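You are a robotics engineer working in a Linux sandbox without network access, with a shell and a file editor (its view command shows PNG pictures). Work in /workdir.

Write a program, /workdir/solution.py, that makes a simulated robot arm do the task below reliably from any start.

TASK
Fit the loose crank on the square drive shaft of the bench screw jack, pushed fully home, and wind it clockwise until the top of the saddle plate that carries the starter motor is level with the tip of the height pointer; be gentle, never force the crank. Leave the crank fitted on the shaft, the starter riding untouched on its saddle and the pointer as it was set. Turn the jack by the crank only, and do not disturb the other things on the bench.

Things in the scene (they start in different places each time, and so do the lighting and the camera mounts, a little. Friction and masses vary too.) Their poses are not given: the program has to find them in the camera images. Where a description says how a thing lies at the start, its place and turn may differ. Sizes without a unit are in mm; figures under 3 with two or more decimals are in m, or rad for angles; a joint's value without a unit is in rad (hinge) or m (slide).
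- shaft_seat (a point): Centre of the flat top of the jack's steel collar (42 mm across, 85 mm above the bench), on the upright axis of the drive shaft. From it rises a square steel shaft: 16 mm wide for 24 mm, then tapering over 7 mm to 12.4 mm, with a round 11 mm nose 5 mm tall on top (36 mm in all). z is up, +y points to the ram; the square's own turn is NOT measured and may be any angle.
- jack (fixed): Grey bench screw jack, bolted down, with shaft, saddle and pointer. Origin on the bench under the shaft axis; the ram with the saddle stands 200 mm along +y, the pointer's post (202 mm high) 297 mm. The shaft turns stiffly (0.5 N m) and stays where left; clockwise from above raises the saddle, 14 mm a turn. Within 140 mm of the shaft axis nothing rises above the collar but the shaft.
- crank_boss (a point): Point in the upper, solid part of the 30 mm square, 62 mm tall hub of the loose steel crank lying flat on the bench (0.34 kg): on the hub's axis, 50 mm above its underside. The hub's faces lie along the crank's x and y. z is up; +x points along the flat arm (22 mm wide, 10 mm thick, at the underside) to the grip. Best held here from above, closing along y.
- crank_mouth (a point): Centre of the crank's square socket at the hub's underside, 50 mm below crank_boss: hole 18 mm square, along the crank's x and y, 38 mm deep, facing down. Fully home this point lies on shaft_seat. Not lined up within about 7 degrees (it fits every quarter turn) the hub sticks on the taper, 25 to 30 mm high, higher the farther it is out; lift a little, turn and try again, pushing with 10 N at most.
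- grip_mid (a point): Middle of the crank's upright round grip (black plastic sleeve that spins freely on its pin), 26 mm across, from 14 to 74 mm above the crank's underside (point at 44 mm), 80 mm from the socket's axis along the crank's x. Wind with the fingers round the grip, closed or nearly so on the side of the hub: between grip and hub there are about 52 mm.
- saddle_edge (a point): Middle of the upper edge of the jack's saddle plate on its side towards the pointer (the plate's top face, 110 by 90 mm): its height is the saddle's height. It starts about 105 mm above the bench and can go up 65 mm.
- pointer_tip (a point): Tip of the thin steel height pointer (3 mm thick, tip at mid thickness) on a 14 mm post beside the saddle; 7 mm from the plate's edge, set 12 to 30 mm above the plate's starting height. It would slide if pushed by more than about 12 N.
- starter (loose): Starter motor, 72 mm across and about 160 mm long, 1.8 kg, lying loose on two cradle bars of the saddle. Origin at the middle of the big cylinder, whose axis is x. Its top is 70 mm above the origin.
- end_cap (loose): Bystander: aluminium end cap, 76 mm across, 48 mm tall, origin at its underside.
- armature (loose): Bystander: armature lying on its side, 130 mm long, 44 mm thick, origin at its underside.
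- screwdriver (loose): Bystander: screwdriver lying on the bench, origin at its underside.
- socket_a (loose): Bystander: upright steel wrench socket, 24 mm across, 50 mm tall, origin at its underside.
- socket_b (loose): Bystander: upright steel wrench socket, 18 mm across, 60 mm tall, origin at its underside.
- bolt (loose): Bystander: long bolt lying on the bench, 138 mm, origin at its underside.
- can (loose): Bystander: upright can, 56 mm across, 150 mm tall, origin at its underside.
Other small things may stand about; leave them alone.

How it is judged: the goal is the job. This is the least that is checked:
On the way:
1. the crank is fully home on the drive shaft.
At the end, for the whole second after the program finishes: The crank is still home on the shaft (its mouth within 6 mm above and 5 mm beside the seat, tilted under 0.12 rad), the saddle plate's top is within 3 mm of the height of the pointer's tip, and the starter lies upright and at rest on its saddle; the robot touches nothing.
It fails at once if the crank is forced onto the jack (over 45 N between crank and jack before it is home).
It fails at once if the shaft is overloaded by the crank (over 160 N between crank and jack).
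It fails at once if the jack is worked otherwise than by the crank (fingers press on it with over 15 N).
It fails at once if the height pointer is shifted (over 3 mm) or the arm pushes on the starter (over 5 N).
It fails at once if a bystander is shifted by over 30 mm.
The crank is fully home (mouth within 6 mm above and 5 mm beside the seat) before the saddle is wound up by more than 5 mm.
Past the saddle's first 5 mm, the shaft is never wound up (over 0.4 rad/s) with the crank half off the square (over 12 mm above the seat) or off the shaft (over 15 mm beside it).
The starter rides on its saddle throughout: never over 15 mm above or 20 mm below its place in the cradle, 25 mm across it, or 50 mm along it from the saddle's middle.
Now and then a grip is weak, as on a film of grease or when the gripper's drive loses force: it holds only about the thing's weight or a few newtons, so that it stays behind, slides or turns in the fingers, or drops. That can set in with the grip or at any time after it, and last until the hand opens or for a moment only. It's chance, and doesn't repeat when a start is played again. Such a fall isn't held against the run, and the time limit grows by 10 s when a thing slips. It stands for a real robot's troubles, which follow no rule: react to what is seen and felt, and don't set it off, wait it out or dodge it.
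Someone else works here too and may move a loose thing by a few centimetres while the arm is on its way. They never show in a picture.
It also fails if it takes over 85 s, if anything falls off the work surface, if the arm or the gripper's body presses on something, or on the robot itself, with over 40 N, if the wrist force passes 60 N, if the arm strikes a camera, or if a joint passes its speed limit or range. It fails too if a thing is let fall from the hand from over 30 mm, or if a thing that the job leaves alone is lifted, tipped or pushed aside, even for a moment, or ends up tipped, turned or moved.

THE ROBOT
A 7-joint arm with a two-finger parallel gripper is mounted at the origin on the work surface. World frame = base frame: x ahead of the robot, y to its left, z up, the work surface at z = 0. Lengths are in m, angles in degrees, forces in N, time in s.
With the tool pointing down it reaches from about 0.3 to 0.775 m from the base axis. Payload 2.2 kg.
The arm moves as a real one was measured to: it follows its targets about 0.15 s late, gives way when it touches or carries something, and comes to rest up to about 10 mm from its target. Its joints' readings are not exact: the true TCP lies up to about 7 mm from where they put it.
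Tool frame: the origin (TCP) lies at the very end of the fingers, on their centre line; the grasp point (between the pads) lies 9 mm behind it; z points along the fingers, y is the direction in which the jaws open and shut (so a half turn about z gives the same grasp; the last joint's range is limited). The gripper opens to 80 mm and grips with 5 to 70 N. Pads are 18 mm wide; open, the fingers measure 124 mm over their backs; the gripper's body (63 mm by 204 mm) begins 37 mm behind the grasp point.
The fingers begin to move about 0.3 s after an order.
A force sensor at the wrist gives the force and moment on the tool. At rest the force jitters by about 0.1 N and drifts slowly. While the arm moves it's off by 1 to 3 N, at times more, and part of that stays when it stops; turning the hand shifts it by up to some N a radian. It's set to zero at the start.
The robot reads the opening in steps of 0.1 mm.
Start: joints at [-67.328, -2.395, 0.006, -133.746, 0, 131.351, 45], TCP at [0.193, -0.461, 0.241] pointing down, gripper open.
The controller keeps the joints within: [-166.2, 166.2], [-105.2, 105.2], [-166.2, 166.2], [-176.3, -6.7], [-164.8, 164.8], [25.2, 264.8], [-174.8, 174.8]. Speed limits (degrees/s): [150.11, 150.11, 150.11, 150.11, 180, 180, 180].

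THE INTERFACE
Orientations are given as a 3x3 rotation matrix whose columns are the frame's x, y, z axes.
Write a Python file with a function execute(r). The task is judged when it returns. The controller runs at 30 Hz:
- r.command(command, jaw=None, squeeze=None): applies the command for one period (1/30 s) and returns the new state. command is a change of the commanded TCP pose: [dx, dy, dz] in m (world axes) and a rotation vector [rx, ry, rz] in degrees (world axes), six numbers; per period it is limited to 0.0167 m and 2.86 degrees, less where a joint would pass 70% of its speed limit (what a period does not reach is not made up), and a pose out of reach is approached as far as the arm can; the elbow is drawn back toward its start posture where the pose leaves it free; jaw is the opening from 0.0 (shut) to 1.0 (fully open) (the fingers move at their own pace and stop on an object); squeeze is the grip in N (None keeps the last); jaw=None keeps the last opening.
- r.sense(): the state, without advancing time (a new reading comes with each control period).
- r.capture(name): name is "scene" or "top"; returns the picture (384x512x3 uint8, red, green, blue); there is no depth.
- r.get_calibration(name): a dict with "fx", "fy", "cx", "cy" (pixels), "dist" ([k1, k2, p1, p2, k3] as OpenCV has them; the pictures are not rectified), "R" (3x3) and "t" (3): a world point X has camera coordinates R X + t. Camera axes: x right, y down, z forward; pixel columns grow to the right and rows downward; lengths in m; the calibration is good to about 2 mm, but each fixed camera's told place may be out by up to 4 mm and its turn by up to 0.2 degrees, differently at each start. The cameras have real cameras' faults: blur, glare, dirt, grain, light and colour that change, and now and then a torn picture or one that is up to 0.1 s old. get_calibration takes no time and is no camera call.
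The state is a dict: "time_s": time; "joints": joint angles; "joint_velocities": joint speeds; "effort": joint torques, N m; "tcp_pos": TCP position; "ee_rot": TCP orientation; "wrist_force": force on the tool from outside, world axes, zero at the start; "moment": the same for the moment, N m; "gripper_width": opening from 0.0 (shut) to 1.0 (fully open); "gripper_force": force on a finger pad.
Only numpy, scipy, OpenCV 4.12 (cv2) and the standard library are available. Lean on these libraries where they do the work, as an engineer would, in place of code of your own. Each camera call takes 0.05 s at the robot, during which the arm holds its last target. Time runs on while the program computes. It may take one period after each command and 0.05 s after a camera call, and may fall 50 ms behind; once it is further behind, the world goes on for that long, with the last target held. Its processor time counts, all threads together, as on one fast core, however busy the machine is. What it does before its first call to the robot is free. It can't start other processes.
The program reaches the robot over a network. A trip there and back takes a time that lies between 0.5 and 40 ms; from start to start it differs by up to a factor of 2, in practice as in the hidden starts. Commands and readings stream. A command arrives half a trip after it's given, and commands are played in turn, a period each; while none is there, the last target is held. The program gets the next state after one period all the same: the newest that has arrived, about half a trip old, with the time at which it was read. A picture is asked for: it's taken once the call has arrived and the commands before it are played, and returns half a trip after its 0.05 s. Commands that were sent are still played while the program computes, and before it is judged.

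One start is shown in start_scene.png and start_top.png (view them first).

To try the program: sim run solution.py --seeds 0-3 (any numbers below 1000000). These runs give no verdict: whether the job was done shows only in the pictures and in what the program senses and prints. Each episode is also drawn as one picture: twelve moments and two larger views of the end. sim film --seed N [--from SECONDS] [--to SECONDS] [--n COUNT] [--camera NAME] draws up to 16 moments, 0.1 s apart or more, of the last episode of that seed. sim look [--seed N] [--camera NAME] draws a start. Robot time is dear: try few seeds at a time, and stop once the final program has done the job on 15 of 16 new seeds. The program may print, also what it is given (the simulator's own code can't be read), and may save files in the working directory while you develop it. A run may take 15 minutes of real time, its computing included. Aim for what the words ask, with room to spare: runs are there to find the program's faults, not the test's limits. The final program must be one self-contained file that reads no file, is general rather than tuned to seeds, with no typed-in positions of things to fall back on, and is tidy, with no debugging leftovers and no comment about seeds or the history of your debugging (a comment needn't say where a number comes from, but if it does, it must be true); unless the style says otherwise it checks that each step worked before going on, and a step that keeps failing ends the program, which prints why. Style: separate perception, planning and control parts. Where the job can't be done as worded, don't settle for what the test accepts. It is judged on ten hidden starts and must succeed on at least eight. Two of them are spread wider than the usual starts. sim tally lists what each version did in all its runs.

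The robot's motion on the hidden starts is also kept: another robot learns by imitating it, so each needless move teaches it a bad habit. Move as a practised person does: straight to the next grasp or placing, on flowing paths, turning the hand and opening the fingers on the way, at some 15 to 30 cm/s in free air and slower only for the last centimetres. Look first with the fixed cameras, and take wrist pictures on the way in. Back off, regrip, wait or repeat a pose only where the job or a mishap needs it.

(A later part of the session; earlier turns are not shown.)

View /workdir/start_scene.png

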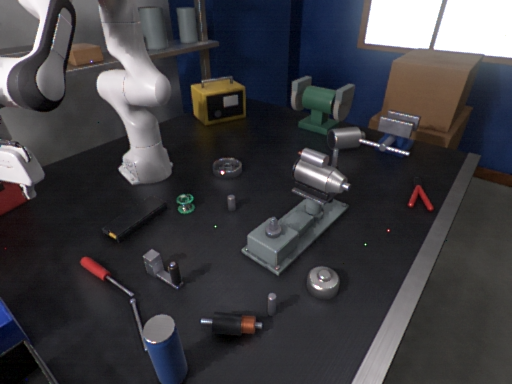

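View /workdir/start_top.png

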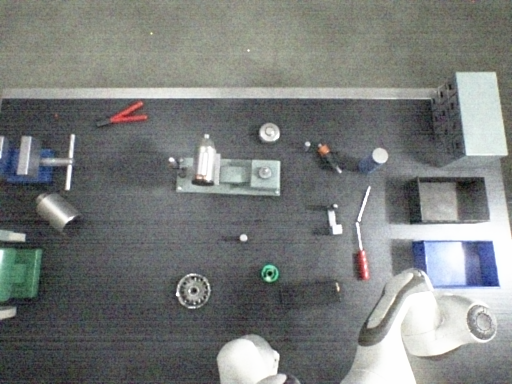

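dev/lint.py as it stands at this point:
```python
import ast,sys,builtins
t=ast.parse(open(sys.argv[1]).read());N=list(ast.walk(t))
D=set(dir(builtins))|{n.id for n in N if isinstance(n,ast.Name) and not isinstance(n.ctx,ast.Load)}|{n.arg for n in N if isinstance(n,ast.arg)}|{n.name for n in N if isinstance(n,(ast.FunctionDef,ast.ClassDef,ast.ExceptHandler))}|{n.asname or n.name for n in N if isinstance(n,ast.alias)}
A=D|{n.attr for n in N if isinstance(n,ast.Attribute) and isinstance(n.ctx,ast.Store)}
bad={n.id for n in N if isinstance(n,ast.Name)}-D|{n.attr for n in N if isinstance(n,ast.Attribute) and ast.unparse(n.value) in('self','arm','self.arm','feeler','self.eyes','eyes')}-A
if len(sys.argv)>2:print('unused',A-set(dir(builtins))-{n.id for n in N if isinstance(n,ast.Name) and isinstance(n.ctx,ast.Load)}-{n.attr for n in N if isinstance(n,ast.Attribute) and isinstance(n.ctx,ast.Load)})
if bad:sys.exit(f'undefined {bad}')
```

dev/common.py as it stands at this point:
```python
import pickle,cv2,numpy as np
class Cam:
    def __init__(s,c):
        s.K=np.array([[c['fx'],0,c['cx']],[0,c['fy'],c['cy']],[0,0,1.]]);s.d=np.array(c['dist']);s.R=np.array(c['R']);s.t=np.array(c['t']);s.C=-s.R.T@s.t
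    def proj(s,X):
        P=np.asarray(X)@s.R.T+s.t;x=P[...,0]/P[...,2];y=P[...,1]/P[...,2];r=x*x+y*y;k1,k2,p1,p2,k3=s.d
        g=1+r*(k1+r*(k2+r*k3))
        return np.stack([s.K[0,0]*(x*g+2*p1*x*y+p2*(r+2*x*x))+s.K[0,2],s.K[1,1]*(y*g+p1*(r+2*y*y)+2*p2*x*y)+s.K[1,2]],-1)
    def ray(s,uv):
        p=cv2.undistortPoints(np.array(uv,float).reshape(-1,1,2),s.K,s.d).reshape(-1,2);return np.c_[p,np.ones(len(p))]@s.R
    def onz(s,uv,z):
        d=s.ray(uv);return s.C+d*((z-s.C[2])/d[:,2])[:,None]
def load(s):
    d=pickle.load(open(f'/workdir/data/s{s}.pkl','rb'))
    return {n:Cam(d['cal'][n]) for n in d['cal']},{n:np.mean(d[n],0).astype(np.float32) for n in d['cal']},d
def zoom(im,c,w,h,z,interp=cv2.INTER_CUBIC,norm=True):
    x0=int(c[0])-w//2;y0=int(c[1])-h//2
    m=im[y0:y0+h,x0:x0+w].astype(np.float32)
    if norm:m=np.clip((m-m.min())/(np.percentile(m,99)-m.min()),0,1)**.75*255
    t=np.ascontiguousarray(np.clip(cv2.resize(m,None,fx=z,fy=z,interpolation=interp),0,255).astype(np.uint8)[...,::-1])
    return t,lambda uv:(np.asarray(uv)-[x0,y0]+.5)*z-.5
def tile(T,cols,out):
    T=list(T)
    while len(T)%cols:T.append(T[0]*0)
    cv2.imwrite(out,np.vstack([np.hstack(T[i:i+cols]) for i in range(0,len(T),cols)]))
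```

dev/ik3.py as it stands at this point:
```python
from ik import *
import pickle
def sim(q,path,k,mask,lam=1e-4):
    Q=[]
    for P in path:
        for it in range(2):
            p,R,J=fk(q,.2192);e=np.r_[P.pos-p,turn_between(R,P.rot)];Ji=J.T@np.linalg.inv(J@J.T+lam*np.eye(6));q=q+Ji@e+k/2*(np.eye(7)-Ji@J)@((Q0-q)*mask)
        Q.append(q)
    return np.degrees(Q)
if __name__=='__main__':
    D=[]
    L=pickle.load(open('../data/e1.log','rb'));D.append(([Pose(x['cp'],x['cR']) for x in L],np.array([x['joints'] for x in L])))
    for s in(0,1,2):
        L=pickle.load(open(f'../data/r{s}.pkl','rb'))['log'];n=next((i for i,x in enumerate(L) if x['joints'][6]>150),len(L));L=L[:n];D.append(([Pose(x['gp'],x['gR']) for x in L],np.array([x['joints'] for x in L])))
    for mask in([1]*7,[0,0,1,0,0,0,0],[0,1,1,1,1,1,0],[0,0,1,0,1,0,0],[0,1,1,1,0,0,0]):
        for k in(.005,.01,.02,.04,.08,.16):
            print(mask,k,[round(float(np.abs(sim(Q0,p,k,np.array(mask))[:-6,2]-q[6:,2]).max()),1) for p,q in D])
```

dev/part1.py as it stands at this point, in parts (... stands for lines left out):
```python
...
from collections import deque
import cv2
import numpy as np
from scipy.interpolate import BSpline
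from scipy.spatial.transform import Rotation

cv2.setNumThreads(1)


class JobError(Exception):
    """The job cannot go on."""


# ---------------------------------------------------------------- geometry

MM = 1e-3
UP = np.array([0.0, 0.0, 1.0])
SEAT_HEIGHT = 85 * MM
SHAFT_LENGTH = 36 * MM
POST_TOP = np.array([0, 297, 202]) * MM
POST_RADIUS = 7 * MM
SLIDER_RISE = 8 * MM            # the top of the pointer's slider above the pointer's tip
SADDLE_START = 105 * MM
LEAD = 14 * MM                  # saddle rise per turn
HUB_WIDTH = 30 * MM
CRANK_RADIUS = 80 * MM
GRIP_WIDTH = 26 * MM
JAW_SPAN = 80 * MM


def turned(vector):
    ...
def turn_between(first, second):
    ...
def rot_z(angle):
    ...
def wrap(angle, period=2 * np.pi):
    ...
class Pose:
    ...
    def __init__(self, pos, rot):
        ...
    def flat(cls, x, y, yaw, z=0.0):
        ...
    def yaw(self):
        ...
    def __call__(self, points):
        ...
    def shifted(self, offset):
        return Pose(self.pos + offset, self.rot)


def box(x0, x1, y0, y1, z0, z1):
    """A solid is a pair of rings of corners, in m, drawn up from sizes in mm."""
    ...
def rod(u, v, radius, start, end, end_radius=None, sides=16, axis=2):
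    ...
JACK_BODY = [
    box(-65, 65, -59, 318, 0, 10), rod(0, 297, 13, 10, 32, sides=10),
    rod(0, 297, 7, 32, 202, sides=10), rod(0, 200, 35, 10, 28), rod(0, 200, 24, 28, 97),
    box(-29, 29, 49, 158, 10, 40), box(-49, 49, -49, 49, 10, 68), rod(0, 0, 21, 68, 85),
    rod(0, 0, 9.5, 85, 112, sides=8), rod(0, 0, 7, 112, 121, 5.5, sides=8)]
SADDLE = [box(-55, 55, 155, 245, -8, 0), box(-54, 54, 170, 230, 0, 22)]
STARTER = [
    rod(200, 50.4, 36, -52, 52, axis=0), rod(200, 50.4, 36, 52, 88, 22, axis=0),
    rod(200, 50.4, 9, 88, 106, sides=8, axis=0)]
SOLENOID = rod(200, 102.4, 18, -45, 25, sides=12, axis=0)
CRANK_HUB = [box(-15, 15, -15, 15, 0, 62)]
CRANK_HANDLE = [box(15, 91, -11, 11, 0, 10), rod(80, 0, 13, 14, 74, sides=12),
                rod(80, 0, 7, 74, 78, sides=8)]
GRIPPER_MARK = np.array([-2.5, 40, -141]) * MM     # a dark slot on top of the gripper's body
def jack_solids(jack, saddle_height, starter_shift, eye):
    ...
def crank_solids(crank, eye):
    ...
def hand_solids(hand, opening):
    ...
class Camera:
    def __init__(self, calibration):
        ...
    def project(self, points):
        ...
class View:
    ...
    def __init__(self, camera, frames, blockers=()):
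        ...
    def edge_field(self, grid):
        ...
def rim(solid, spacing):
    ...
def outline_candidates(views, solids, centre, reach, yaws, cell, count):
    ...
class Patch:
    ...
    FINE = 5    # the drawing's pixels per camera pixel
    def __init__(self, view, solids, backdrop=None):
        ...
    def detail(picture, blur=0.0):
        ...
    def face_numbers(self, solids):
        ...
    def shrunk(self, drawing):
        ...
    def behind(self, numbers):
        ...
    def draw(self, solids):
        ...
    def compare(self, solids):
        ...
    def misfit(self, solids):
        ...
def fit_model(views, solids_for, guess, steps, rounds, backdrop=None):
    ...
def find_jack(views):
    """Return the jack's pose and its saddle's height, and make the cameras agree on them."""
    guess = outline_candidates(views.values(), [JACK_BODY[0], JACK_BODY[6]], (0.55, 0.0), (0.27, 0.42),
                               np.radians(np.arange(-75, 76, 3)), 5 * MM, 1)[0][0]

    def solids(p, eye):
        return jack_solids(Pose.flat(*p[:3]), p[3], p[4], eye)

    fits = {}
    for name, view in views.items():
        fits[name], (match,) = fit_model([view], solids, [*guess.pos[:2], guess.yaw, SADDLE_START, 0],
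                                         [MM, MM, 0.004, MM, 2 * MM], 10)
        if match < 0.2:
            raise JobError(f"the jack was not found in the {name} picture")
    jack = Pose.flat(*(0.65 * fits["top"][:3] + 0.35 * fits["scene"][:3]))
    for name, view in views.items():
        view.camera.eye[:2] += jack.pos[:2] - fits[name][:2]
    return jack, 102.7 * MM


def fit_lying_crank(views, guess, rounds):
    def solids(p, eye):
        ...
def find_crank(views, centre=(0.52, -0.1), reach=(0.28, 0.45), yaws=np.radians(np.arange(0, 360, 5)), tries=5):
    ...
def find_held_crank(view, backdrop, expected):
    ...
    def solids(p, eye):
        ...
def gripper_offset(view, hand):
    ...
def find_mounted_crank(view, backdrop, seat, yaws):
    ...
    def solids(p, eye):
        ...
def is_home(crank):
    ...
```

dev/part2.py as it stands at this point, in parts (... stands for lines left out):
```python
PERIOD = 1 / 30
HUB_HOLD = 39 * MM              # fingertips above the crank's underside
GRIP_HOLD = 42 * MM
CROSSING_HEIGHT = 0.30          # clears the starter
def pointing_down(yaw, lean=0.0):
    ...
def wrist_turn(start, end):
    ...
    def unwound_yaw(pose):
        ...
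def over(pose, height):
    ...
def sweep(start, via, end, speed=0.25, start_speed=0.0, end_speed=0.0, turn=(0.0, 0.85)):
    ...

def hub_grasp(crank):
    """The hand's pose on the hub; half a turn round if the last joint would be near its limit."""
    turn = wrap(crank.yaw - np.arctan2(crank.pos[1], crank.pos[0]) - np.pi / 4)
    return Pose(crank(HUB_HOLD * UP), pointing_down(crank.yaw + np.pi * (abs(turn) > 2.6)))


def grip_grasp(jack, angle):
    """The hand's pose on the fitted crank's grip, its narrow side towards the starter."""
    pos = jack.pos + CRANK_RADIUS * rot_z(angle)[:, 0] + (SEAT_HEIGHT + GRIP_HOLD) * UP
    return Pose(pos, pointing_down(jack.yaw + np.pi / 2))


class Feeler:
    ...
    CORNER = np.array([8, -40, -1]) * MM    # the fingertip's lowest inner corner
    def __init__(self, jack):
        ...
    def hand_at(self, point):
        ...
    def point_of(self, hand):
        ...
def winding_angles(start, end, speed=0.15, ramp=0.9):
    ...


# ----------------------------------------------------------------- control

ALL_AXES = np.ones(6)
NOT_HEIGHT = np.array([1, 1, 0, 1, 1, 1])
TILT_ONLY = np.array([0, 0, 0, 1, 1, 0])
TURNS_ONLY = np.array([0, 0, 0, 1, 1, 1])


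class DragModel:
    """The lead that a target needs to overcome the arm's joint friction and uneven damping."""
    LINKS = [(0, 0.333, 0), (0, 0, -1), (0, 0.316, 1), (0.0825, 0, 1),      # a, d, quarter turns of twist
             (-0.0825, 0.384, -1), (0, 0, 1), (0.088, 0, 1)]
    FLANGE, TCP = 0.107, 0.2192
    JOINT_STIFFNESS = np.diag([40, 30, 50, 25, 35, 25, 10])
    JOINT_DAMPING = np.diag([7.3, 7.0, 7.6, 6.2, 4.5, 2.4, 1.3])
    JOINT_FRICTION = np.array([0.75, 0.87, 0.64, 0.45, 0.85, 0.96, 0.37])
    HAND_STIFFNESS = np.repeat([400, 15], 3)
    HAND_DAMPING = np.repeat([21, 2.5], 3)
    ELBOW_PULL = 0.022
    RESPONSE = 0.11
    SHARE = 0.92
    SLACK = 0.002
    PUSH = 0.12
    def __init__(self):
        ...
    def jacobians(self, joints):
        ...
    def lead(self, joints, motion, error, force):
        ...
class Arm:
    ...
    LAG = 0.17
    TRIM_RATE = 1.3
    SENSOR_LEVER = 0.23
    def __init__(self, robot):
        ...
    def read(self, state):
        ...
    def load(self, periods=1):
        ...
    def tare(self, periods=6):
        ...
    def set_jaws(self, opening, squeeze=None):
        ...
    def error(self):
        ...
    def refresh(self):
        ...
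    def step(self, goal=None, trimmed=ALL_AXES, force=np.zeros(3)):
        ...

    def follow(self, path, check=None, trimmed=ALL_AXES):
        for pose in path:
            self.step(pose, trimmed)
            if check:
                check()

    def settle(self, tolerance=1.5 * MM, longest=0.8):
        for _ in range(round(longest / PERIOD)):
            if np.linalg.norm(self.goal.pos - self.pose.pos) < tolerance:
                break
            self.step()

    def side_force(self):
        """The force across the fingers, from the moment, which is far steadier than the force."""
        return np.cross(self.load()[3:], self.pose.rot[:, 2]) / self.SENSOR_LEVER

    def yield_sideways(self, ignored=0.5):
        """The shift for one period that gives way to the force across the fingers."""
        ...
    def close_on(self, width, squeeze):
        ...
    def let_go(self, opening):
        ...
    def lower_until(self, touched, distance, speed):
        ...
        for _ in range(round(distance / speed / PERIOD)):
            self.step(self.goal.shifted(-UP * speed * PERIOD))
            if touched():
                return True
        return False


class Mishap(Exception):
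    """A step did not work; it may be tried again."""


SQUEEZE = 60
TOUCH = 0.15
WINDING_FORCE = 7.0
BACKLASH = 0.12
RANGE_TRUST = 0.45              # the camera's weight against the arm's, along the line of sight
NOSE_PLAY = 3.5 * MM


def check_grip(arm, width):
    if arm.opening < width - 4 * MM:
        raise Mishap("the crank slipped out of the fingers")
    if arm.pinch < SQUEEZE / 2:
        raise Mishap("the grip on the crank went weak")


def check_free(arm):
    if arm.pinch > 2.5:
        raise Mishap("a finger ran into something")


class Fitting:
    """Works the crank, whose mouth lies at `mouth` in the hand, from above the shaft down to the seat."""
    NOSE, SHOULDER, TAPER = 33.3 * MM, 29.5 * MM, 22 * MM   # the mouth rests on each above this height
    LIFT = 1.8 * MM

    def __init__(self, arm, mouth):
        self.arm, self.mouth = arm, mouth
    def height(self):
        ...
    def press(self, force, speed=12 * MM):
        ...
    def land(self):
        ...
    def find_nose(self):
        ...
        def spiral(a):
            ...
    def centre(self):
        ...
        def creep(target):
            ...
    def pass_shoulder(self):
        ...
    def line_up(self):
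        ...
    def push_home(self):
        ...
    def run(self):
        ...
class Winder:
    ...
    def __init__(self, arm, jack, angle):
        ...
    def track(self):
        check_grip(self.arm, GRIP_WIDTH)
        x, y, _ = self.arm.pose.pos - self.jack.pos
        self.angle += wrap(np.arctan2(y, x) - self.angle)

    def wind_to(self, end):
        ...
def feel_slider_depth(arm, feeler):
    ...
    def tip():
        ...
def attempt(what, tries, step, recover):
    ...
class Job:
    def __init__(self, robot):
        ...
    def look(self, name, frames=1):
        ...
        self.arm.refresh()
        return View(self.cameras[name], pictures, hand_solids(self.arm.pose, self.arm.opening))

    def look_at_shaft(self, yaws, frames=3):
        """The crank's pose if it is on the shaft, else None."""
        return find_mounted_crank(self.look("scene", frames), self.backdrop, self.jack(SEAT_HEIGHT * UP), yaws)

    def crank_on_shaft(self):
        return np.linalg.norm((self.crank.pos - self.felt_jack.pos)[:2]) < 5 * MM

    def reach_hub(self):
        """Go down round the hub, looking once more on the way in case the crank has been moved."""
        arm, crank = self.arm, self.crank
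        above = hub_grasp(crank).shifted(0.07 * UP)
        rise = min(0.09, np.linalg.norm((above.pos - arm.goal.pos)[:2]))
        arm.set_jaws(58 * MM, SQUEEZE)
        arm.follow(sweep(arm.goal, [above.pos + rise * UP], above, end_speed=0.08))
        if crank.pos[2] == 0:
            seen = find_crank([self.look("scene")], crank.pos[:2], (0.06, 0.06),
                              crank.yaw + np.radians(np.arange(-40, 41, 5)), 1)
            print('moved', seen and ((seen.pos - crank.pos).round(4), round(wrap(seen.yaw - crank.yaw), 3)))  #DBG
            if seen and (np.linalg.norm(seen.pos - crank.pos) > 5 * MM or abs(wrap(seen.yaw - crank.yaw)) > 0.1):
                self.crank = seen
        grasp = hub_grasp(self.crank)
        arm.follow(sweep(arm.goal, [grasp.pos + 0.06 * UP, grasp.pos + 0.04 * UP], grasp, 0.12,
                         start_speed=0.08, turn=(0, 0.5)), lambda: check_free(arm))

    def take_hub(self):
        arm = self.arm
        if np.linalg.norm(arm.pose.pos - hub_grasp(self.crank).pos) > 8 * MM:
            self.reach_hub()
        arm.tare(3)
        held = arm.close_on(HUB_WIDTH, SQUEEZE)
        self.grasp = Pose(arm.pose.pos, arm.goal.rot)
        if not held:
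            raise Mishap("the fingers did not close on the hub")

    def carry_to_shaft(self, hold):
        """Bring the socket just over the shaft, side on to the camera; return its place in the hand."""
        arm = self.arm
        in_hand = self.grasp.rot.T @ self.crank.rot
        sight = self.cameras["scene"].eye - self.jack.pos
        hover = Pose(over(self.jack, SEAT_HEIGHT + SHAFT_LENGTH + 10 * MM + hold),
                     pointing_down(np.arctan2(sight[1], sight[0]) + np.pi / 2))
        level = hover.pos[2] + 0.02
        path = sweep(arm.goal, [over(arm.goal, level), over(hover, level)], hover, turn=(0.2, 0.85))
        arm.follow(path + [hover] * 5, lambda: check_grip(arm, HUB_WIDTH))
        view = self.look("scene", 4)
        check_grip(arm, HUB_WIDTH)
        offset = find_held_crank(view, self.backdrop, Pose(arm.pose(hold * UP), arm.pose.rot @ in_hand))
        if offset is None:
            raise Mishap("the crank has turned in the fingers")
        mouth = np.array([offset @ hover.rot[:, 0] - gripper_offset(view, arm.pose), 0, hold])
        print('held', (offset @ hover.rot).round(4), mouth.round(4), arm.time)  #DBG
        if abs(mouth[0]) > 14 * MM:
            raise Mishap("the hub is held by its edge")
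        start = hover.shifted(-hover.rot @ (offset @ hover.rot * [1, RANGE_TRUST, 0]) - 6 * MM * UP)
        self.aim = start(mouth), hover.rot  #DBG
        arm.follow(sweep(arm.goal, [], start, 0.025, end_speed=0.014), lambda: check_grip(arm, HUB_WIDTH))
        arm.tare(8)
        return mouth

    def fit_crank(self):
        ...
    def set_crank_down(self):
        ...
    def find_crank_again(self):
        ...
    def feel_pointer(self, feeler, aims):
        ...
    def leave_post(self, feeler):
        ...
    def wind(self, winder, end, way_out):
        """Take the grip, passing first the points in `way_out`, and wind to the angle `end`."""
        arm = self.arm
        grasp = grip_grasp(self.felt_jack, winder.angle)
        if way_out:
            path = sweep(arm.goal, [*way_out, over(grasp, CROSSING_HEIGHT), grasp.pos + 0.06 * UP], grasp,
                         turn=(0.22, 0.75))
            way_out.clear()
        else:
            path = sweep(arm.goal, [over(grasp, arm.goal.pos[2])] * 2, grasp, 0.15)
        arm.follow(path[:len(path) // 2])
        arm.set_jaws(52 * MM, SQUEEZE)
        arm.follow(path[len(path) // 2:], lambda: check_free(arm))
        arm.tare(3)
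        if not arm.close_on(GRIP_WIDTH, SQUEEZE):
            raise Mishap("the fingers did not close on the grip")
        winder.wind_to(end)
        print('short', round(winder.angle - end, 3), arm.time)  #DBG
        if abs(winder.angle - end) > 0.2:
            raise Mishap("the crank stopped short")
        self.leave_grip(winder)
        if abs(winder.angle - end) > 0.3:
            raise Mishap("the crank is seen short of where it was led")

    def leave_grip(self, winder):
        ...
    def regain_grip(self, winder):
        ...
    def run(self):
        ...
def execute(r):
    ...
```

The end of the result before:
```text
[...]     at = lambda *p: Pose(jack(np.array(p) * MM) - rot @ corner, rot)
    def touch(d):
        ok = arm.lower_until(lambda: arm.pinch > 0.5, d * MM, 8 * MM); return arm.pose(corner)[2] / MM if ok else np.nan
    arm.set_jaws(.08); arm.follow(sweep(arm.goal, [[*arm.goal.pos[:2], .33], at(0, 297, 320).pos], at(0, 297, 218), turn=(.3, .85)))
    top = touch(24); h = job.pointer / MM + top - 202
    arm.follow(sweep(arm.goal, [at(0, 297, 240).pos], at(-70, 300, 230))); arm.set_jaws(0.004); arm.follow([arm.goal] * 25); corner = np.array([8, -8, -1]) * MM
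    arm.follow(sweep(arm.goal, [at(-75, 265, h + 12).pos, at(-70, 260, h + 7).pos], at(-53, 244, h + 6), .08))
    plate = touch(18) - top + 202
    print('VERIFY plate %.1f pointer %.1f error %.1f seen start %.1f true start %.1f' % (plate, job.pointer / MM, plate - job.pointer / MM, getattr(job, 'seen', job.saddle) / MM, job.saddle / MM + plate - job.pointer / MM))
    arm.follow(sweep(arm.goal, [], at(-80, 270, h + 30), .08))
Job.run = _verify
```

```bash
cd /workdir/dev && cat part1.py part2.py | grep -v '#DBG' > ../solution.py && python3 lint.py ../solution.py x; cat tune.py hv.py; ls ../data ../data/k | head -100; ls ..
```

View /workdir/start_scene.png

View /workdir/start_top.png

```text
unused {'execute', 'POST_RADIUS', '__init__', '_', 'settle', '__call__', 'aside'}
import os;os.environ['OPENBLAS_NUM_THREADS']='1'
import hv,glob,re,pickle,numpy as np,copy,itertools
from multiprocessing import Pool
SRC=re.sub(r'.*#DBG\n','',open('part1.py').read())
C={int(re.findall(r'\d+',f)[0]):hv.case(f) for f in sorted(glob.glob('../data/k/a*.pkl'))}
H={0:103,1:102.8,2:102.3,3:103.7,4:104.2,5:104.6,6:103.5,7:103.9,8:101.4,9:101.1,10:102.5,11:104.5,16:100.9,18:103.1}
for s in H:
    if s not in C:
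        d=pickle.load(open(f'../data/s{s}.pkl','rb'));V={n:hv.View(hv.Camera(d['cal'][n]),d[n]) for n in d['cal']};C[s]=dict(V=V,j=hv.find_jack(V)[0])
def work(a):
    geo,lo,hi,ridge,gam=a;n={};exec(SRC.replace('hypot(0.6,',f'hypot({lo},').replace('(5, 5), np.hypot','(7, 7), np.hypot').replace('(9, 9), np.hypot(1.8',f'(15, 15), np.hypot({hi}').replace('0.02 * np.eye',f'{ridge} * np.eye'),n);box,rod,Pose,fit=n['box'],n['rod'],n['Pose'],n['fit_model'];B=n['JACK_BODY'];MM=1e-3
    if geo:B[:8]=[box(-65,65,-60,317,geo-1,12),rod(0,297,13,12,32,sides=10),B[2],rod(0,200,36,12,31),rod(0,200,24,31,97),box(-28.5,28.5,49,157,12,44),box(-48.5,48.5,-48.5,48.5,12,70),rod(0,0,21,71,85)]
    def G(v):v=copy.copy(v);v.grey=(110*(v.grey/110)**gam).astype(np.float32);return v
    D=[];S=[]
    for s,c in C.items():
        v=G(c['V']['scene']);j=c['j'];p,_=fit([v],lambda p,e:n['jack_solids'](Pose.flat(*p[:3]),p[3],p[4],e),[*j.pos[:2],j.yaw,.106,0],[MM,MM,.004,MM,2*MM],12);S.append(p[3]/MM-H[s])
        if 'v' in c:
            w=G(c['v']);o=n['find_held_crank'](w,v.grey,c['ex']);o=np.zeros(3) if o is None else o;R=c['hand'].rot
            D.append(((o-np.r_[p[:2]-j.pos[:2],0]-c['true'])@R/MM)[:2])
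    D=np.array(D);return a,'aim',D.mean(0),D.std(0),'saddle %.1f %.2f'%(np.mean(S),np.std(S)),D[:,1]
if __name__=='__main__':
  print(list(C))
  with Pool(4) as P:
    for r in P.imap(work,[(g,lo,hi,ri,ga) for g in(0,1,4) for lo,hi in((.6,1.8),(1,3)) for ri in(.02,.2) for ga in(1,2)]):print(*r)
import os;os.environ['OPENBLAS_NUM_THREADS']='1'
from common import zoom,tile,pickle;import sys,glob,re
exec(re.sub(r'.*#DBG\n','',open('part1.py').read()))
np.set_printoptions(precision=1,suppress=True,linewidth=170)
def case(f):
    d=pickle.load(open(f,'rb'));P=d['pics'];C={n:Camera(d['cal'][n]) for n in d['cal']};V={n:View(C[n],[p[1] for p in P if p[0]==n and p[2]['time_s']<1.2]) for n in C};j,h=find_jack(V)
    k=[p for p in P if p[2]['gripper_force']>20];k=[p for p in k if p[2]['time_s']>k[-1][2]['time_s']-1];st=k[-1][2];hand=Pose(st['tcp_pos'],st['ee_rot']);v=View(C['scene'],[p[1] for p in k],hand_solids(hand,.03))
    L=d['log'];i=[i for i,x in enumerate(L) if x['gripper_force']<20 and x['time_s']<st['time_s']][-1];hold=L[i+4]['tcp_pos'][2]
    T=[x for x in L if st['time_s']<x['time_s'] and x['gripper_force']>20 and x['gripper_width']>.34 and .018<x['tcp_pos'][2]-hold-.085<.0285]
    A=np.vstack([np.c_[np.eye(2),hand.rot[:2,0]-x['ee_rot'][:2,0]] for x in T]+[[0,0,.5]]);b=np.concatenate([(x['tcp_pos']+x['ee_rot'][:,2]*hold-j.pos)[:2] for x in T]+[[0]]);x=np.linalg.lstsq(A,b)[0]
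    return dict(name=f[-7:-4],v=v,V=V,bg=V['scene'].grey,hand=hand,j=j,ex=Pose(hand([0,0,hold]),hand.rot@np.diag([1,-1,-1])),true=-np.r_[x[:2],0],e=x[2],turn=np.ptp([np.arctan2(t['ee_rot'][1,0],t['ee_rot'][0,0]) for t in T]),L=L,hold=hold)
if __name__=='__main__':
  T=[]
  for f in sorted(glob.glob('../data/k/a*.pkl')):
    c=case(f);v=c['v'];o=find_held_crank(v,c['bg'],c['ex']);R=c['hand'].rot;print(c['name'],'true',(c['true']@R/MM)[:2],'fit',(o@R/MM)[:2],'e %.1f turn %.1f slot %.1f'%(c['e']/MM,c['turn'],gripper_offset(v,c['hand'])/MM))
    t,fz=zoom(np.dstack([np.minimum(v.grey,150)]*3),v.camera.project(c['hand']([.035,0,.02])),58,58,8)
    for so in crank_solids(c['ex'].shifted(c['true']),v.camera.eye)+[c['j'](s) for s in JACK_BODY[7:8]]:
        for k in(0,1):cv2.polylines(t,[(fz(v.camera.project(so[k]))*8).astype(np.int32)],True,(0,0,255),1,cv2.LINE_AA,3)
    T.append(t)
  tile(T,4,'/tmp/c.png')
../data:
e1.log
h1.pkl
h2.pkl
h3.pkl
k
looks
map0.pkl
r0.pkl
r1.pkl
r10.pkl
r11.pkl
r12.pkl
r13.pkl
r14.pkl
r15.pkl
r16.pkl
r18.pkl
r2.pkl
r3.pkl
r4.pkl
r5.pkl
r6.pkl
r7.pkl
r8.pkl
r9.pkl
s0.pkl
s1.pkl
s10.pkl
s11.pkl
s12.pkl
s13.pkl
s14.pkl
s15.pkl
s16.pkl
s17.pkl
s18.pkl
s19.pkl
s2.pkl
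s20.pkl
s21.pkl
s22.pkl
s23.pkl
s3.pkl
s4.pkl
s5.pkl
s6.pkl
s7.pkl
s8.pkl
s9.pkl

../data/k:
a0.pkl
a1.pkl
a11.pkl
a2.pkl
a3.pkl
a4.pkl
a5.pkl
a6.pkl
a7.pkl
a8.pkl
a9.pkl
cap.py
data
dev
e1.py
grab.sh
pics
solution.py
start_scene.png
start_top.png
try.py
v.py
v2.py
```

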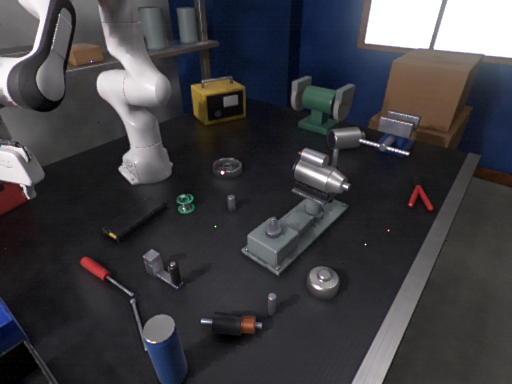

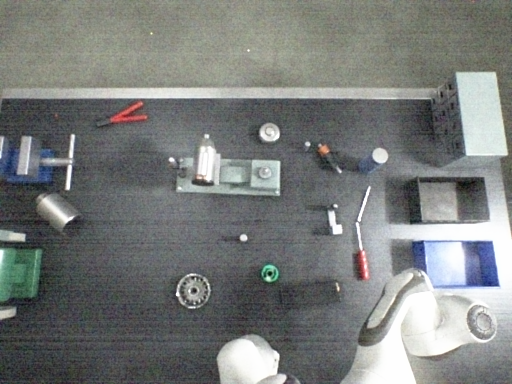

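```bash
cd /workdir/dev && cat x3.py; grep -n -E "^pointer|VERIFY|TOUCH|blade" runs.txt | tail -60; cat ed.py; sim --help
```

```text

def execute(r):
    job=Job(r);arm=job.arm;f=Feeler(job.jack.shifted([.002,-.002,0]));A=Pose([.52,0,.30],pointing_down(1.4));arm.follow(sweep(arm.goal,[],A,turn=(0,1),end_speed=.1))
    above=f.hand_at([.001,.004,.016]);arm.follow(sweep(A,[above.pos+.08*UP],above,start_speed=.1,end_speed=.014));d=feel_slider_depth(arm,f);top=f.point_of(arm.pose)[2]+d
    jack=job.jack.shifted([.002,-.002,top]+f.frame.rot[:,1]*(f.edge+7*MM));rot=pointing_down(jack.yaw-np.radians(33),np.radians(55))@rot_z(np.pi);corner=np.array([8,-46,-1])*MM;at=lambda *p:Pose(jack(np.array(p)*MM)-rot@corner,rot);h=202-d/MM
    for x,y in[(-1,275),(1,273),(-7,284)]:
        arm.follow(sweep(arm.goal,[arm.goal.pos+.016*UP,at(x,y,h+12).pos],at(x,y,h+5),.05,end_speed=.008));arm.lower_until(lambda:arm.pinch>.4,.02,.008);print('BLADE',((arm.pose(corner)-jack.pos)@jack.rot/MM-[0,0,h]).round(1))
    p=f.point_of(arm.pose);arm.follow(sweep(arm.goal,[f.hand_at(p+[-.005,-.003,.015]).pos],f.hand_at([-.05,0,-.05]),.1));arm.set_jaws(.004);arm.follow([arm.goal]*30)
    jack=job.jack.shifted([.002,-.002,top]+f.frame.rot[:,1]*(f.edge+7*MM));rot=pointing_down(jack.yaw-np.radians(42),np.radians(55))@rot_z(np.pi);corner=np.array([8,-8,-1])*MM
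    at=lambda *p:Pose(jack(np.array(p)*MM)-rot@corner,rot);arm.follow(sweep(arm.goal,[],at(-70,268,120),.1))
    for x,y in XY:
        arm.follow(sweep(arm.goal,[at(x-3,y+3,120).pos],at(x,y,113),.05,end_speed=.008));arm.lower_until(lambda:arm.pinch>.4,.02,.008);print('PLATE',((arm.pose(corner)-jack.pos)@jack.rot/MM).round(1),'seen',round(job.saddle/MM,1),'pointer',round(194-d/MM,1))
    arm.follow(sweep(arm.goal,[],at(-80,270,135),.08))
XY=[(-47,245),(-43,246)]
118:    VERIFY plate 127.3 pointer 119.4 error 8.0 seen start 108.0 true start 116.0
288:    VERIFY plate 126.2 pointer 132.1 error -5.9 seen start 107.7 true start 101.8
312:    VERIFY plate 113.6 pointer 120.0 error -6.4 seen start 108.0 true start 101.6
335:    VERIFY plate 122.0 pointer 128.5 error -6.5 seen start 106.7 true start 100.3
359:    VERIFY plate 115.5 pointer 120.2 error -4.7 seen start 107.2 true start 102.5
class Ed:
    def __init__(s,f):s.f=f;s.s=open(f).read()
    def rep(s,a,b):
        assert a in s.s,a
        s.s=s.s.replace(a,b)
    def span(s,a,b,new):
        i=s.s.index(a);j=s.s.index(b,i) if b else len(s.s);s.s=s.s[:i]+new+s.s[j:]
    def save(s):open(s.f,'w').write(s.s)
usage: sim [-h] {run,look,film,tally} ...

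positional arguments:
  {run,look,film,tally}

options:
  -h, --help            show this help message and exit
```

```bash
cd /workdir/dev && grep -E "pointer 0|mounted" runs.txt | tail -70 | awk '{$1=$1};1' | paste - - - ; cat > t5.py <<'E'
import os;os.environ['OPENBLAS_NUM_THREADS']='1'
import pickle,re,sys,time
exec(open('part1.py').read())
np.set_printoptions(precision=3,suppress=True,linewidth=170)
for s in map(int,sys.argv[1:]):
    d=pickle.load(open(f'../data/r{s}.pkl','rb'));P=d['pics'];C={n:Camera(d['cal'][n]) for n in d['cal']};V={n:View(C[n],[p[1] for p in P[:8] if p[0]==n]) for n in C};j,h=find_jack(V)
    print('seed',s);c=find_crank(list(V.values()));st=P[8][2];v=View(C['scene'],[P[8][1]],hand_solids(Pose(st['tcp_pos'],st['ee_rot']),st['gripper_width']*.08))
    t=time.time();k=find_crank([v],c.pos[:2],(.06,.06),c.yaw+np.radians(np.arange(-40,41,5)),1);print(' local',k and (k.pos-c.pos),time.time()-t)
    t=time.time();k=find_crank([v]);print(' global',k and (k.pos-c.pos),time.time()-t)
    L=d['log'];i=[i for i,x in enumerate(L) if x['gripper_force']>40][0]
    print(' My',np.array([(np.array(x['moment'])-L[i-10]['moment'])@x['ee_rot'][:,1] for x in L[i:i+120:6]]).round(2))
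    print(' Fz',np.array([(np.array(x['wrist_force'])-L[i-10]['wrist_force'])[2] for x in L[i:i+120:6]]).round(1))
E
python3 t5.py 4 5 6 7 8 9 12 13
```

```text
mounted -0.032 0.0003 0.56	pointer 0.1194 saddle 0.108	mounted 0.059 -0.0007 0.4
mounted 0.01 0.0024 0.55	pointer 0.1321 saddle 0.1077	mounted 0.091 0.0 0.39
mounted -0.057 -0.0003 0.55	pointer 0.12 saddle 0.108	mounted 0.095 -0.0014 0.41
mounted -0.012 0.0003 0.49	pointer 0.1285 saddle 0.1067	mounted 0.052 0.0004 0.38
mounted -0.045 0.0019 0.5	pointer 0.1202 saddle 0.1072	mounted 0.071 0.0013 0.24
mounted 0.002 0.0001 0.37	pointer 0.127 saddle 0.1017	mounted 0.058 0.0026 0.31
mounted -0.008 -0.0039 0.3	pointer 0.1334 saddle 0.1017	mounted 0.047 -0.0024 0.37
mounted -0.022 0.0009 0.48	pointer 0.1205 saddle 0.1017	mounted 0.064 0.0002 0.41
mounted -0.025 0.0018 0.36	pointer 0.126 saddle 0.1017	mounted 0.057 0.002 0.49
mounted -0.075 0.0002 0.42	pointer 0.1255 saddle 0.1017	mounted 0.075 0.0017 0.52
mounted -0.04 0.0028 0.51	pointer 0.1254 saddle 0.1017	mounted 0.09 0.0025 0.56
mounted -0.037 0.0027 0.25	pointer 0.1326 saddle 0.1017	mounted 0.001 -0.0003 0.35
pointer 0.1279 saddle 0.1017	mounted 0.075 0.0004 0.51	mounted -0.026 0.0018 0.33
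pointer 0.1325 saddle 0.1027	mounted 0.059 -0.0007 0.27	mounted 0.002 0.0 0.44
pointer 0.1211 saddle 0.1027	mounted 0.032 -0.0001 0.43	mounted 0.024 -0.0028 0.59
pointer 0.1315 saddle 0.1027	mounted 0.048 -0.0015 0.45	mounted 0.011 -0.0012 0.55
pointer 0.1333 saddle 0.1027	mounted 0.043 0.0001 0.63	mounted -0.037 0.0003 0.3
pointer 0.1271 saddle 0.1027	mounted 0.014 0.0021 0.37	mounted -0.033 -0.0002 0.49
pointer 0.1327 saddle 0.1027	mounted 0.028 -0.0006 0.36	
seed 4
[[0.55, 0.87], [0.26, 0.5]]
[[0.26, 0.91]]
 local [ 0.    -0.004  0.   ] 0.051375627517700195
[[0.26, 0.91], [0.16, 0.71]]
 global [ 0.    -0.003  0.   ] 0.3493971824645996
 My [ 0.04  0.19 -0.11 -0.12 -0.19 -0.18 -0.19 -0.07 -0.07 -0.04 -0.02 -0.06 -0.1  -0.12 -0.11 -0.1  -0.28 -0.36 -0.11 -0.11]
 Fz [-2.4 -1.2 -4.5 -5.4 -3.6 -2.8 -2.1 -3.  -4.  -3.2 -3.2 -3.8 -3.5 -3.5 -3.5 -3.1 -1.3 -0.1 -3.5 -3.4]
seed 5
[[0.47, 0.8], [0.18, 0.42]]
[[0.03, 0.45]]
 local None 0.058383941650390625
[[0.16, 0.66], [0.12, 0.65]]
 global None 0.41608619689941406
 My [-0.14 -0.06 -0.08 -0.11 -0.15 -0.11 -0.08 -0.06 -0.07 -0.05 -0.07 -0.04 -0.   -0.04 -0.04 -0.03 -0.04 -0.05 -0.04 -0.01]
 Fz [-1.6 -0.1 -4.3 -5.1 -2.5 -2.9 -2.5 -2.3 -2.8 -3.1 -3.5 -3.2 -3.1 -3.  -3.1 -2.9 -2.8 -2.5 -2.9 -3.1]
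seed 6
[[0.69, 0.86], [0.46, 0.5]]
[[0.61, 0.93]]
 local [ 0. -0.  0.] 0.033237457275390625
[[0.61, 0.93], [0.61, 0.57]]
 global [ 0. -0.  0.] 0.40505313873291016
 My [ 0.02  0.09 -0.08 -0.08 -0.07 -0.1  -0.12 -0.07 -0.08 -0.05 -0.08 -0.11 -0.13 -0.1  -0.1  -0.11 -0.1  -0.12 -0.18 -0.14]
 Fz [-2.6 -0.8 -4.  -4.5 -3.3 -2.7 -1.7 -2.9 -4.  -3.  -3.1 -3.5 -3.3 -3.3 -3.9 -3.3 -3.1 -3.1 -1.  -0.5]
seed 7
[[0.59, 0.83], [0.17, 0.48]]
[[0.57, 0.92]]
 local [-0.     0.001  0.   ] 0.034516334533691406
[[0.58, 0.91], [0.1, 0.65]]
 global [-0.     0.001  0.   ] 0.376568078994751
 My [ 0.09  0.16 -0.09 -0.08 -0.04 -0.15 -0.03 -0.17 -0.07 -0.05 -0.02 -0.01 -0.1  -0.07 -0.1  -0.11 -0.09 -0.09 -0.28 -0.15]
 Fz [-2.  -0.9 -4.3 -5.  -3.1 -2.1 -3.1 -2.8 -3.2 -2.9 -3.  -3.3 -3.4 -3.2 -3.1 -3.4 -3.6 -3.3 -0.1  0.5]
seed 8
[[0.37, 0.67], [0.19, 0.52]]
[[0.49, 0.75]]
 local [0.009 0.013 0.   ] 0.07049274444580078
[[0.48, 0.75], [0.19, 0.62]]
 global [0.009 0.013 0.   ] 0.38066530227661133
 My [ 0.    0.17 -0.1  -0.05  0.01 -0.05 -0.11 -0.1  -0.1  -0.09 -0.17 -0.16 -0.09 -0.08 -0.08 -0.06 -0.11 -0.13 -0.11 -0.11]
 Fz [-2.  -0.6 -4.3 -4.4 -3.5 -2.  -3.  -2.9 -2.4 -2.9 -4.3 -2.1 -2.8 -3.7 -3.3 -3.2 -3.8 -3.1 -3.1 -3.3]
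seed 9
[[0.49, 0.8], [0.15, 0.48]]
[[0.34, 0.71]]
 local [-0.019 -0.01   0.   ] 0.02885293960571289
[[0.36, 0.74], [0.07, 0.62]]
 global [-0.019 -0.01   0.   ] 0.24181914329528809
 My [ 0.01 -0.04 -0.1  -0.07 -0.11 -0.1  -0.06 -0.12 -0.13 -0.12 -0.11 -0.05 -0.04 -0.05 -0.03 -0.01 -0.07 -0.06 -0.09 -0.11]
 Fz [-2.4 -0.5 -4.6 -5.8 -4.  -2.8 -3.1 -3.9 -3.1 -3.9 -4.6 -3.  -3.6 -4.4 -3.8 -3.4 -3.8 -4.  -3.3 -4. ]
seed 12
[[0.59, 0.68], [0.17, 0.48]]
[[0.59, 0.53]]
 local [-0.  0.  0.] 0.02521204948425293
[[0.2, 0.56], [0.11, 0.55]]
 global [-0.  0.  0.] 0.25317955017089844
 My [ 0.01  0.16 -0.09 -0.03  0.04 -0.02 -0.12 -0.14 -0.1  -0.08 -0.09 -0.1  -0.09 -0.07 -0.11 -0.07 -0.06 -0.08 -0.07 -0.09]
 Fz [-2.3 -0.5 -4.2 -5.9 -2.8 -1.8 -2.7 -3.5 -2.8 -3.1 -3.2 -3.5 -2.6 -3.1 -3.6 -3.4 -3.3 -3.1 -2.8 -3.1]
seed 13
[[0.6, 0.86], [0.15, 0.49]]
[[0.45, 0.9]]
 local [-0.018 -0.027  0.   ] 0.025510072708129883
[[0.45, 0.91], [0.16, 0.57]]
 global [-0.018 -0.026  0.   ] 0.40769028663635254
 My [ 0.05  0.12 -0.09 -0.05 -0.04 -0.08 -0.1  -0.16 -0.09 -0.1  -0.13 -0.09 -0.07 -0.12 -0.1  -0.14 -0.11 -0.11 -0.13 -0.13]
 Fz [-2.3 -0.5 -4.4 -4.5 -3.9 -2.4 -2.8 -2.4 -3.3 -2.8 -3.1 -3.5 -3.8 -3.4 -3.4 -3.4 -3.7 -3.5 -3.1 -3.2]
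```

```bash
cd /workdir/dev && cat > t6.py <<'E'
import os;os.environ['OPENBLAS_NUM_THREADS']='1'
import pickle,re,sys,time
from common import zoom,tile
exec(re.sub(r'.*#DBG\n','',open('part1.py').read()))
T=[]
for s in map(int,sys.argv[1:]):
    d=pickle.load(open(f'../data/r{s}.pkl','rb'));P=d['pics'];C={n:Camera(d['cal'][n]) for n in d['cal']};V={n:View(C[n],[p[1] for p in P[:8] if p[0]==n]) for n in C};j,h=find_jack(V)
    c=find_crank(list(V.values()))
    for k in(0,8):T.append(zoom(P[k][1],C['scene'].project(c([.04,0,.05])),110,110,4)[0])
tile(T,4,'/tmp/c.png')
E
python3 t6.py 5 4 9 12
```

View /tmp/c.png

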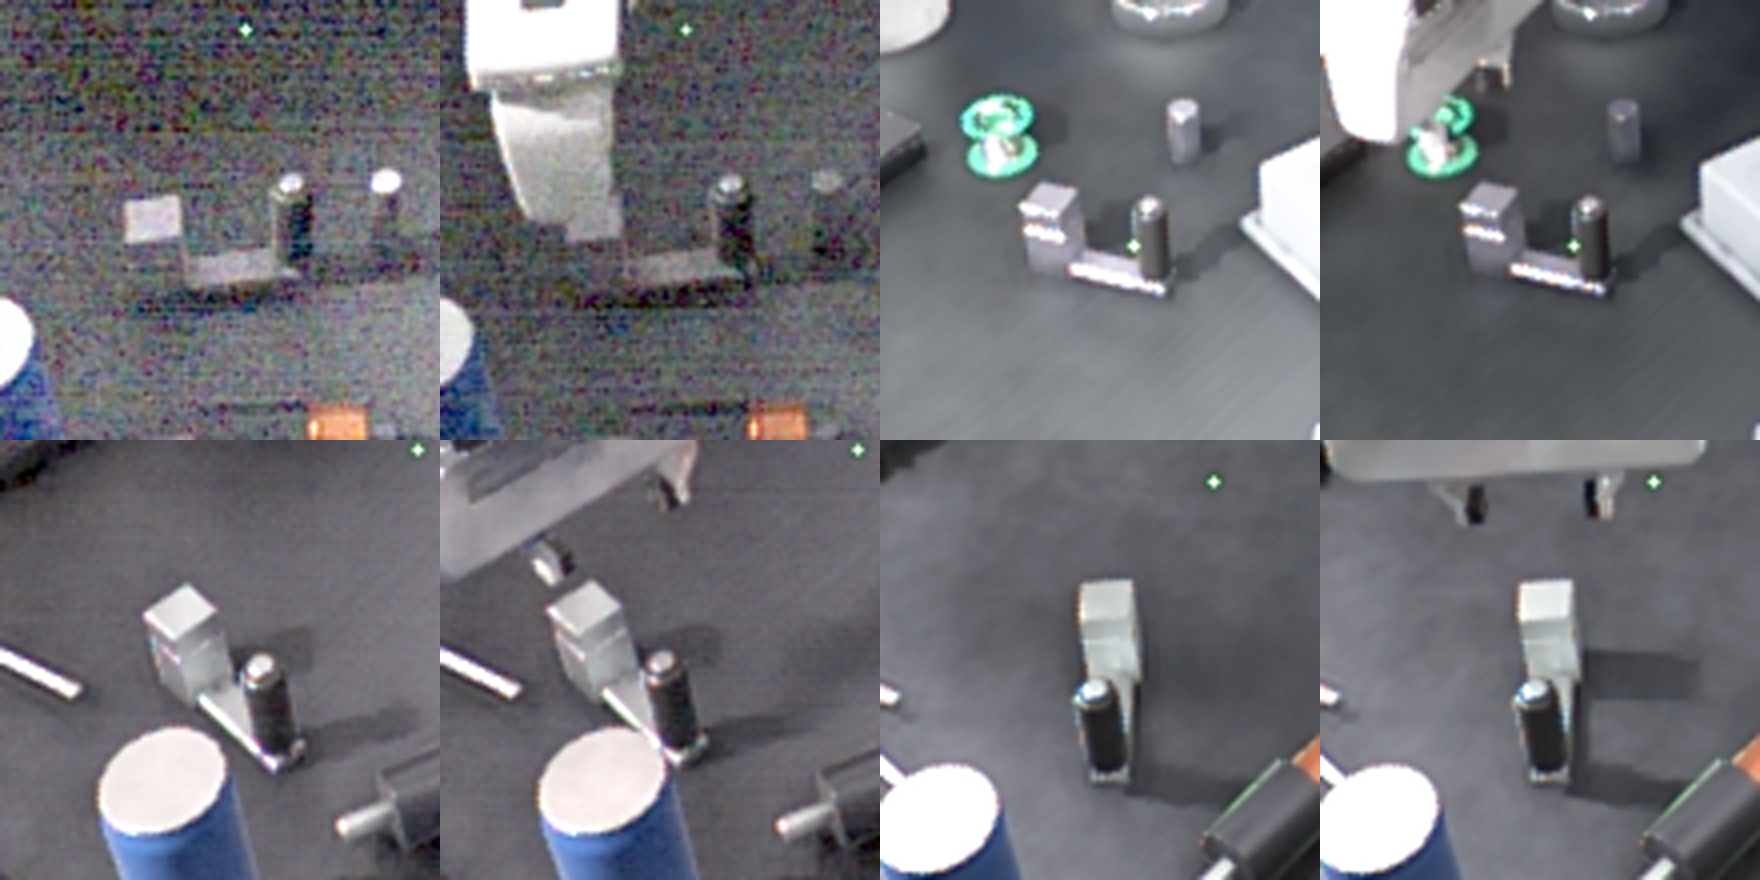

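```bash
cd /workdir/dev && cp part1.py p1.bak && cp part2.py p2.bak && cat > e.py <<'E'
from ed import Ed
e=Ed('part1.py')
e.rep('''POST_RADIUS = 7 * MM
''','')
e.rep('''SADDLE_START = 105 * MM
''','''SADDLE_START = 102.7 * MM       # the plate's mean starting height, gauged from the post's top
SADDLE_BIAS = 3.9 * MM          # the simplified shapes fit a picture this much too high
''')
e.rep('''    """The job cannot go on."""
''','''    """The job cannot go on."""


class Mishap(Exception):
    """A step did not work; it may be tried again."""
''')
e.rep('''        fits[name], (match,) = fit_model([view], solids, [*guess.pos[:2], guess.yaw, SADDLE_START, 0],
                                         [MM, MM, 0.004, MM, 2 * MM], 10)
''','''        fits[name], (match,) = fit_model([view], solids, start, [MM, MM, 0.004, MM, 2 * MM], 10)
''')
e.rep('''    fits = {}
''','''    fits, start = {}, [*guess.pos[:2], guess.yaw, SADDLE_START, 0]
''')
e.rep("Pose.flat(*p[:3]), p[3], p[4], eye)","Pose.flat(*p[:3]), p[3] + SADDLE_BIAS, p[4], eye)")
e.rep('''    return jack, 102.7 * MM
''','''    # A small departure from the usual height is as much the picture's error as the saddle's own.
    departure = fits["scene"][3] - SADDLE_START
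    print('seen saddle', round(fits["scene"][3] / MM, 1))  #DBG
    return jack, SADDLE_START + 0.4 * departure
''')
e.save()
e=Ed('part2.py')
e.span("    def settle(","    def side_force","")
e.span("class Mishap(","SQUEEZE = 60","")
e.span("    def crank_on_shaft","    def take_hub",'''    def look_near(self, crank):
        """The crank's pose if it still lies within some centimetres of `crank`, else None."""
        yaws = crank.yaw + np.radians(np.arange(-40, 41, 5))
        return (find_crank([self.look("scene")], crank.pos[:2], (0.06, 0.06), yaws, 1)
                or find_crank([self.look("scene", 4)], crank.pos[:2], (0.06, 0.06), yaws, 3))

    def reach_hub(self):
        """Go down round the hub, looking once more on the way in case the crank has been moved."""
        arm, crank = self.arm, self.crank
        arm.set_jaws(58 * MM, SQUEEZE)
        arm.follow(way_to_hub(arm.goal, hub_grasp(crank), self.cameras["scene"].eye))
        seen = self.look_near(crank) if on_bench(crank) else None
        print('moved', seen and ((seen.pos - crank.pos).round(4), round(wrap(seen.yaw - crank.yaw), 3)))  #DBG
        if seen and (seen.distance(crank) > 5 * MM or abs(wrap(seen.yaw - crank.yaw)) > 0.1):
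            self.crank = seen
        grasp = hub_grasp(self.crank)
        via = [grasp.pos + 0.055 * UP, grasp.pos + 0.035 * UP]
        arm.follow(sweep(arm.goal, via, grasp, 0.14, start_speed=0.08, turn=(0, 0.5)), arm.check_free)

''')
e.rep('''def grip_grasp(''','''def way_to_hub(start, grasp, eye):
    """The path to a point near the grasp where the hand does not yet hide the hub from `eye`."""
    aside = np.cross(eye - grasp.pos, UP)
    aside /= np.linalg.norm(aside)
    near = grasp.shifted(0.07 * UP + aside * np.clip((start.pos - grasp.pos) @ aside, -0.05, 0.05))
    rise = min(0.08, np.linalg.norm((near.pos - start.pos)[:2]))
    via = near.pos + rise * (near.pos - grasp.pos) / 0.07
    return sweep(start, [via], near, end_speed=0.08)


def grip_grasp(''')
e.span("def check_grip(arm","class Fitting","")
e.rep('''    def side_force(self):''','''    def check_grip(self, width):
        if self.opening < width - 4 * MM:
            raise Mishap("the crank slipped out of the fingers")
        if self.pinch < SQUEEZE / 2:
            raise Mishap("the grip on the crank went weak")

    def check_free(self):
        if self.pinch > 2.5:
            raise Mishap("a finger ran into something")

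    def side_force(self):''')
e.rep("lambda: check_free(arm)","arm.check_free");e.rep("check_grip(arm, ","arm.check_grip(");e.rep("check_grip(self.arm, ","self.arm.check_grip(")
e.span("SQUEEZE = 60\n","class Fitting","")
e.rep('''TURNS_ONLY = np.array([0, 0, 0, 1, 1, 1])
''','''TURNS_ONLY = np.array([0, 0, 0, 1, 1, 1])
SQUEEZE = 60                    # N
TOUCH = 0.15                    # N on a pad
WINDING_FORCE = 7.0             # N at the grip
BACKLASH = 0.12                 # the crank's free turn on the square
NOSE_PLAY = 3.5 * MM            # between the shaft's nose and each wall of the socket
RANGE_TRUST = 0.45              # the camera's weight against the arm's, along the line of sight
''')
e.save()
e=Ed('part1.py')
e.rep('''        return Pose(self.pos + offset, self.rot)
''','''        return Pose(self.pos + offset, self.rot)

    def distance(self, other):
        return np.linalg.norm(self.pos - other.pos)
''')
e.s+='''

def on_bench(crank):
    return crank.pos[2] < SEAT_HEIGHT / 2
'''
e.save()
E
python3 e.py && cat > t7.py <<'E'
import os;os.environ['OPENBLAS_NUM_THREADS']='1'
import pickle,re,sys,time
exec(re.sub(r'.*#DBG\n','',open('part1.py').read()))
H={0:103,1:102.8,2:102.3,3:103.7,4:104.2,5:104.6,6:103.5,7:103.9,8:101.4,9:101.1,10:102.5,11:104.5,12:104.3,13:104.4,14:102.4,15:102.8,16:100.9,18:103.1}
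from multiprocessing import Pool
def w(s):
    d=pickle.load(open(f'../data/s{s}.pkl','rb'));V={n:View(Camera(d['cal'][n]),d[n]) for n in d['cal']};j,h=find_jack(V)
    return s,round(102.7+(h/MM-102.7)/.4,1),H.get(s,np.nan),round(h/MM-H.get(s,np.nan),1)
with Pool(4) as P:R=P.map(w,range(24))
R=np.array(R);print(R.T.round(1).tolist());print(np.nanmean(R[:,3]),np.nanstd(R[:,3]),np.nanmean(R[:,1]-R[:,2]),np.nanstd(R[:,1]-R[:,2]),np.nanstd(R[:,2]))
E
python3 t7.py
```

```text
[[0.0, 1.0, 2.0, 3.0, 4.0, 5.0, 6.0, 7.0, 8.0, 9.0, 10.0, 11.0, 12.0, 13.0, 14.0, 15.0, 16.0, 17.0, 18.0, 19.0, 20.0, 21.0, 22.0, 23.0], [103.4, 105.4, 103.3, 103.7, 106.4, 102.2, 103.5, 104.8, 101.9, 102.8, 102.8, 104.7, 103.0, 101.2, 103.0, 101.8, 102.4, 100.2, 100.3, 101.7, 102.8, 101.9, 102.7, 103.5], [103.0, 102.8, 102.3, 103.7, 104.2, 104.6, 103.5, 103.9, 101.4, 101.1, 102.5, 104.5, 104.3, 104.4, 102.4, 102.8, 100.9, nan, 103.1, nan, nan, nan, nan, nan], [-0.0, 1.0, 0.7, -0.6, -0.0, -2.1, -0.5, -0.4, 1.0, 1.6, 0.2, -1.0, -1.5, -2.3, 0.4, -0.4, 1.7, nan, -1.4, nan, nan, nan, nan, nan]]
-0.2 1.1367595269986621 0.06666666666666761 1.5968719422671314 1.133115447465063
```

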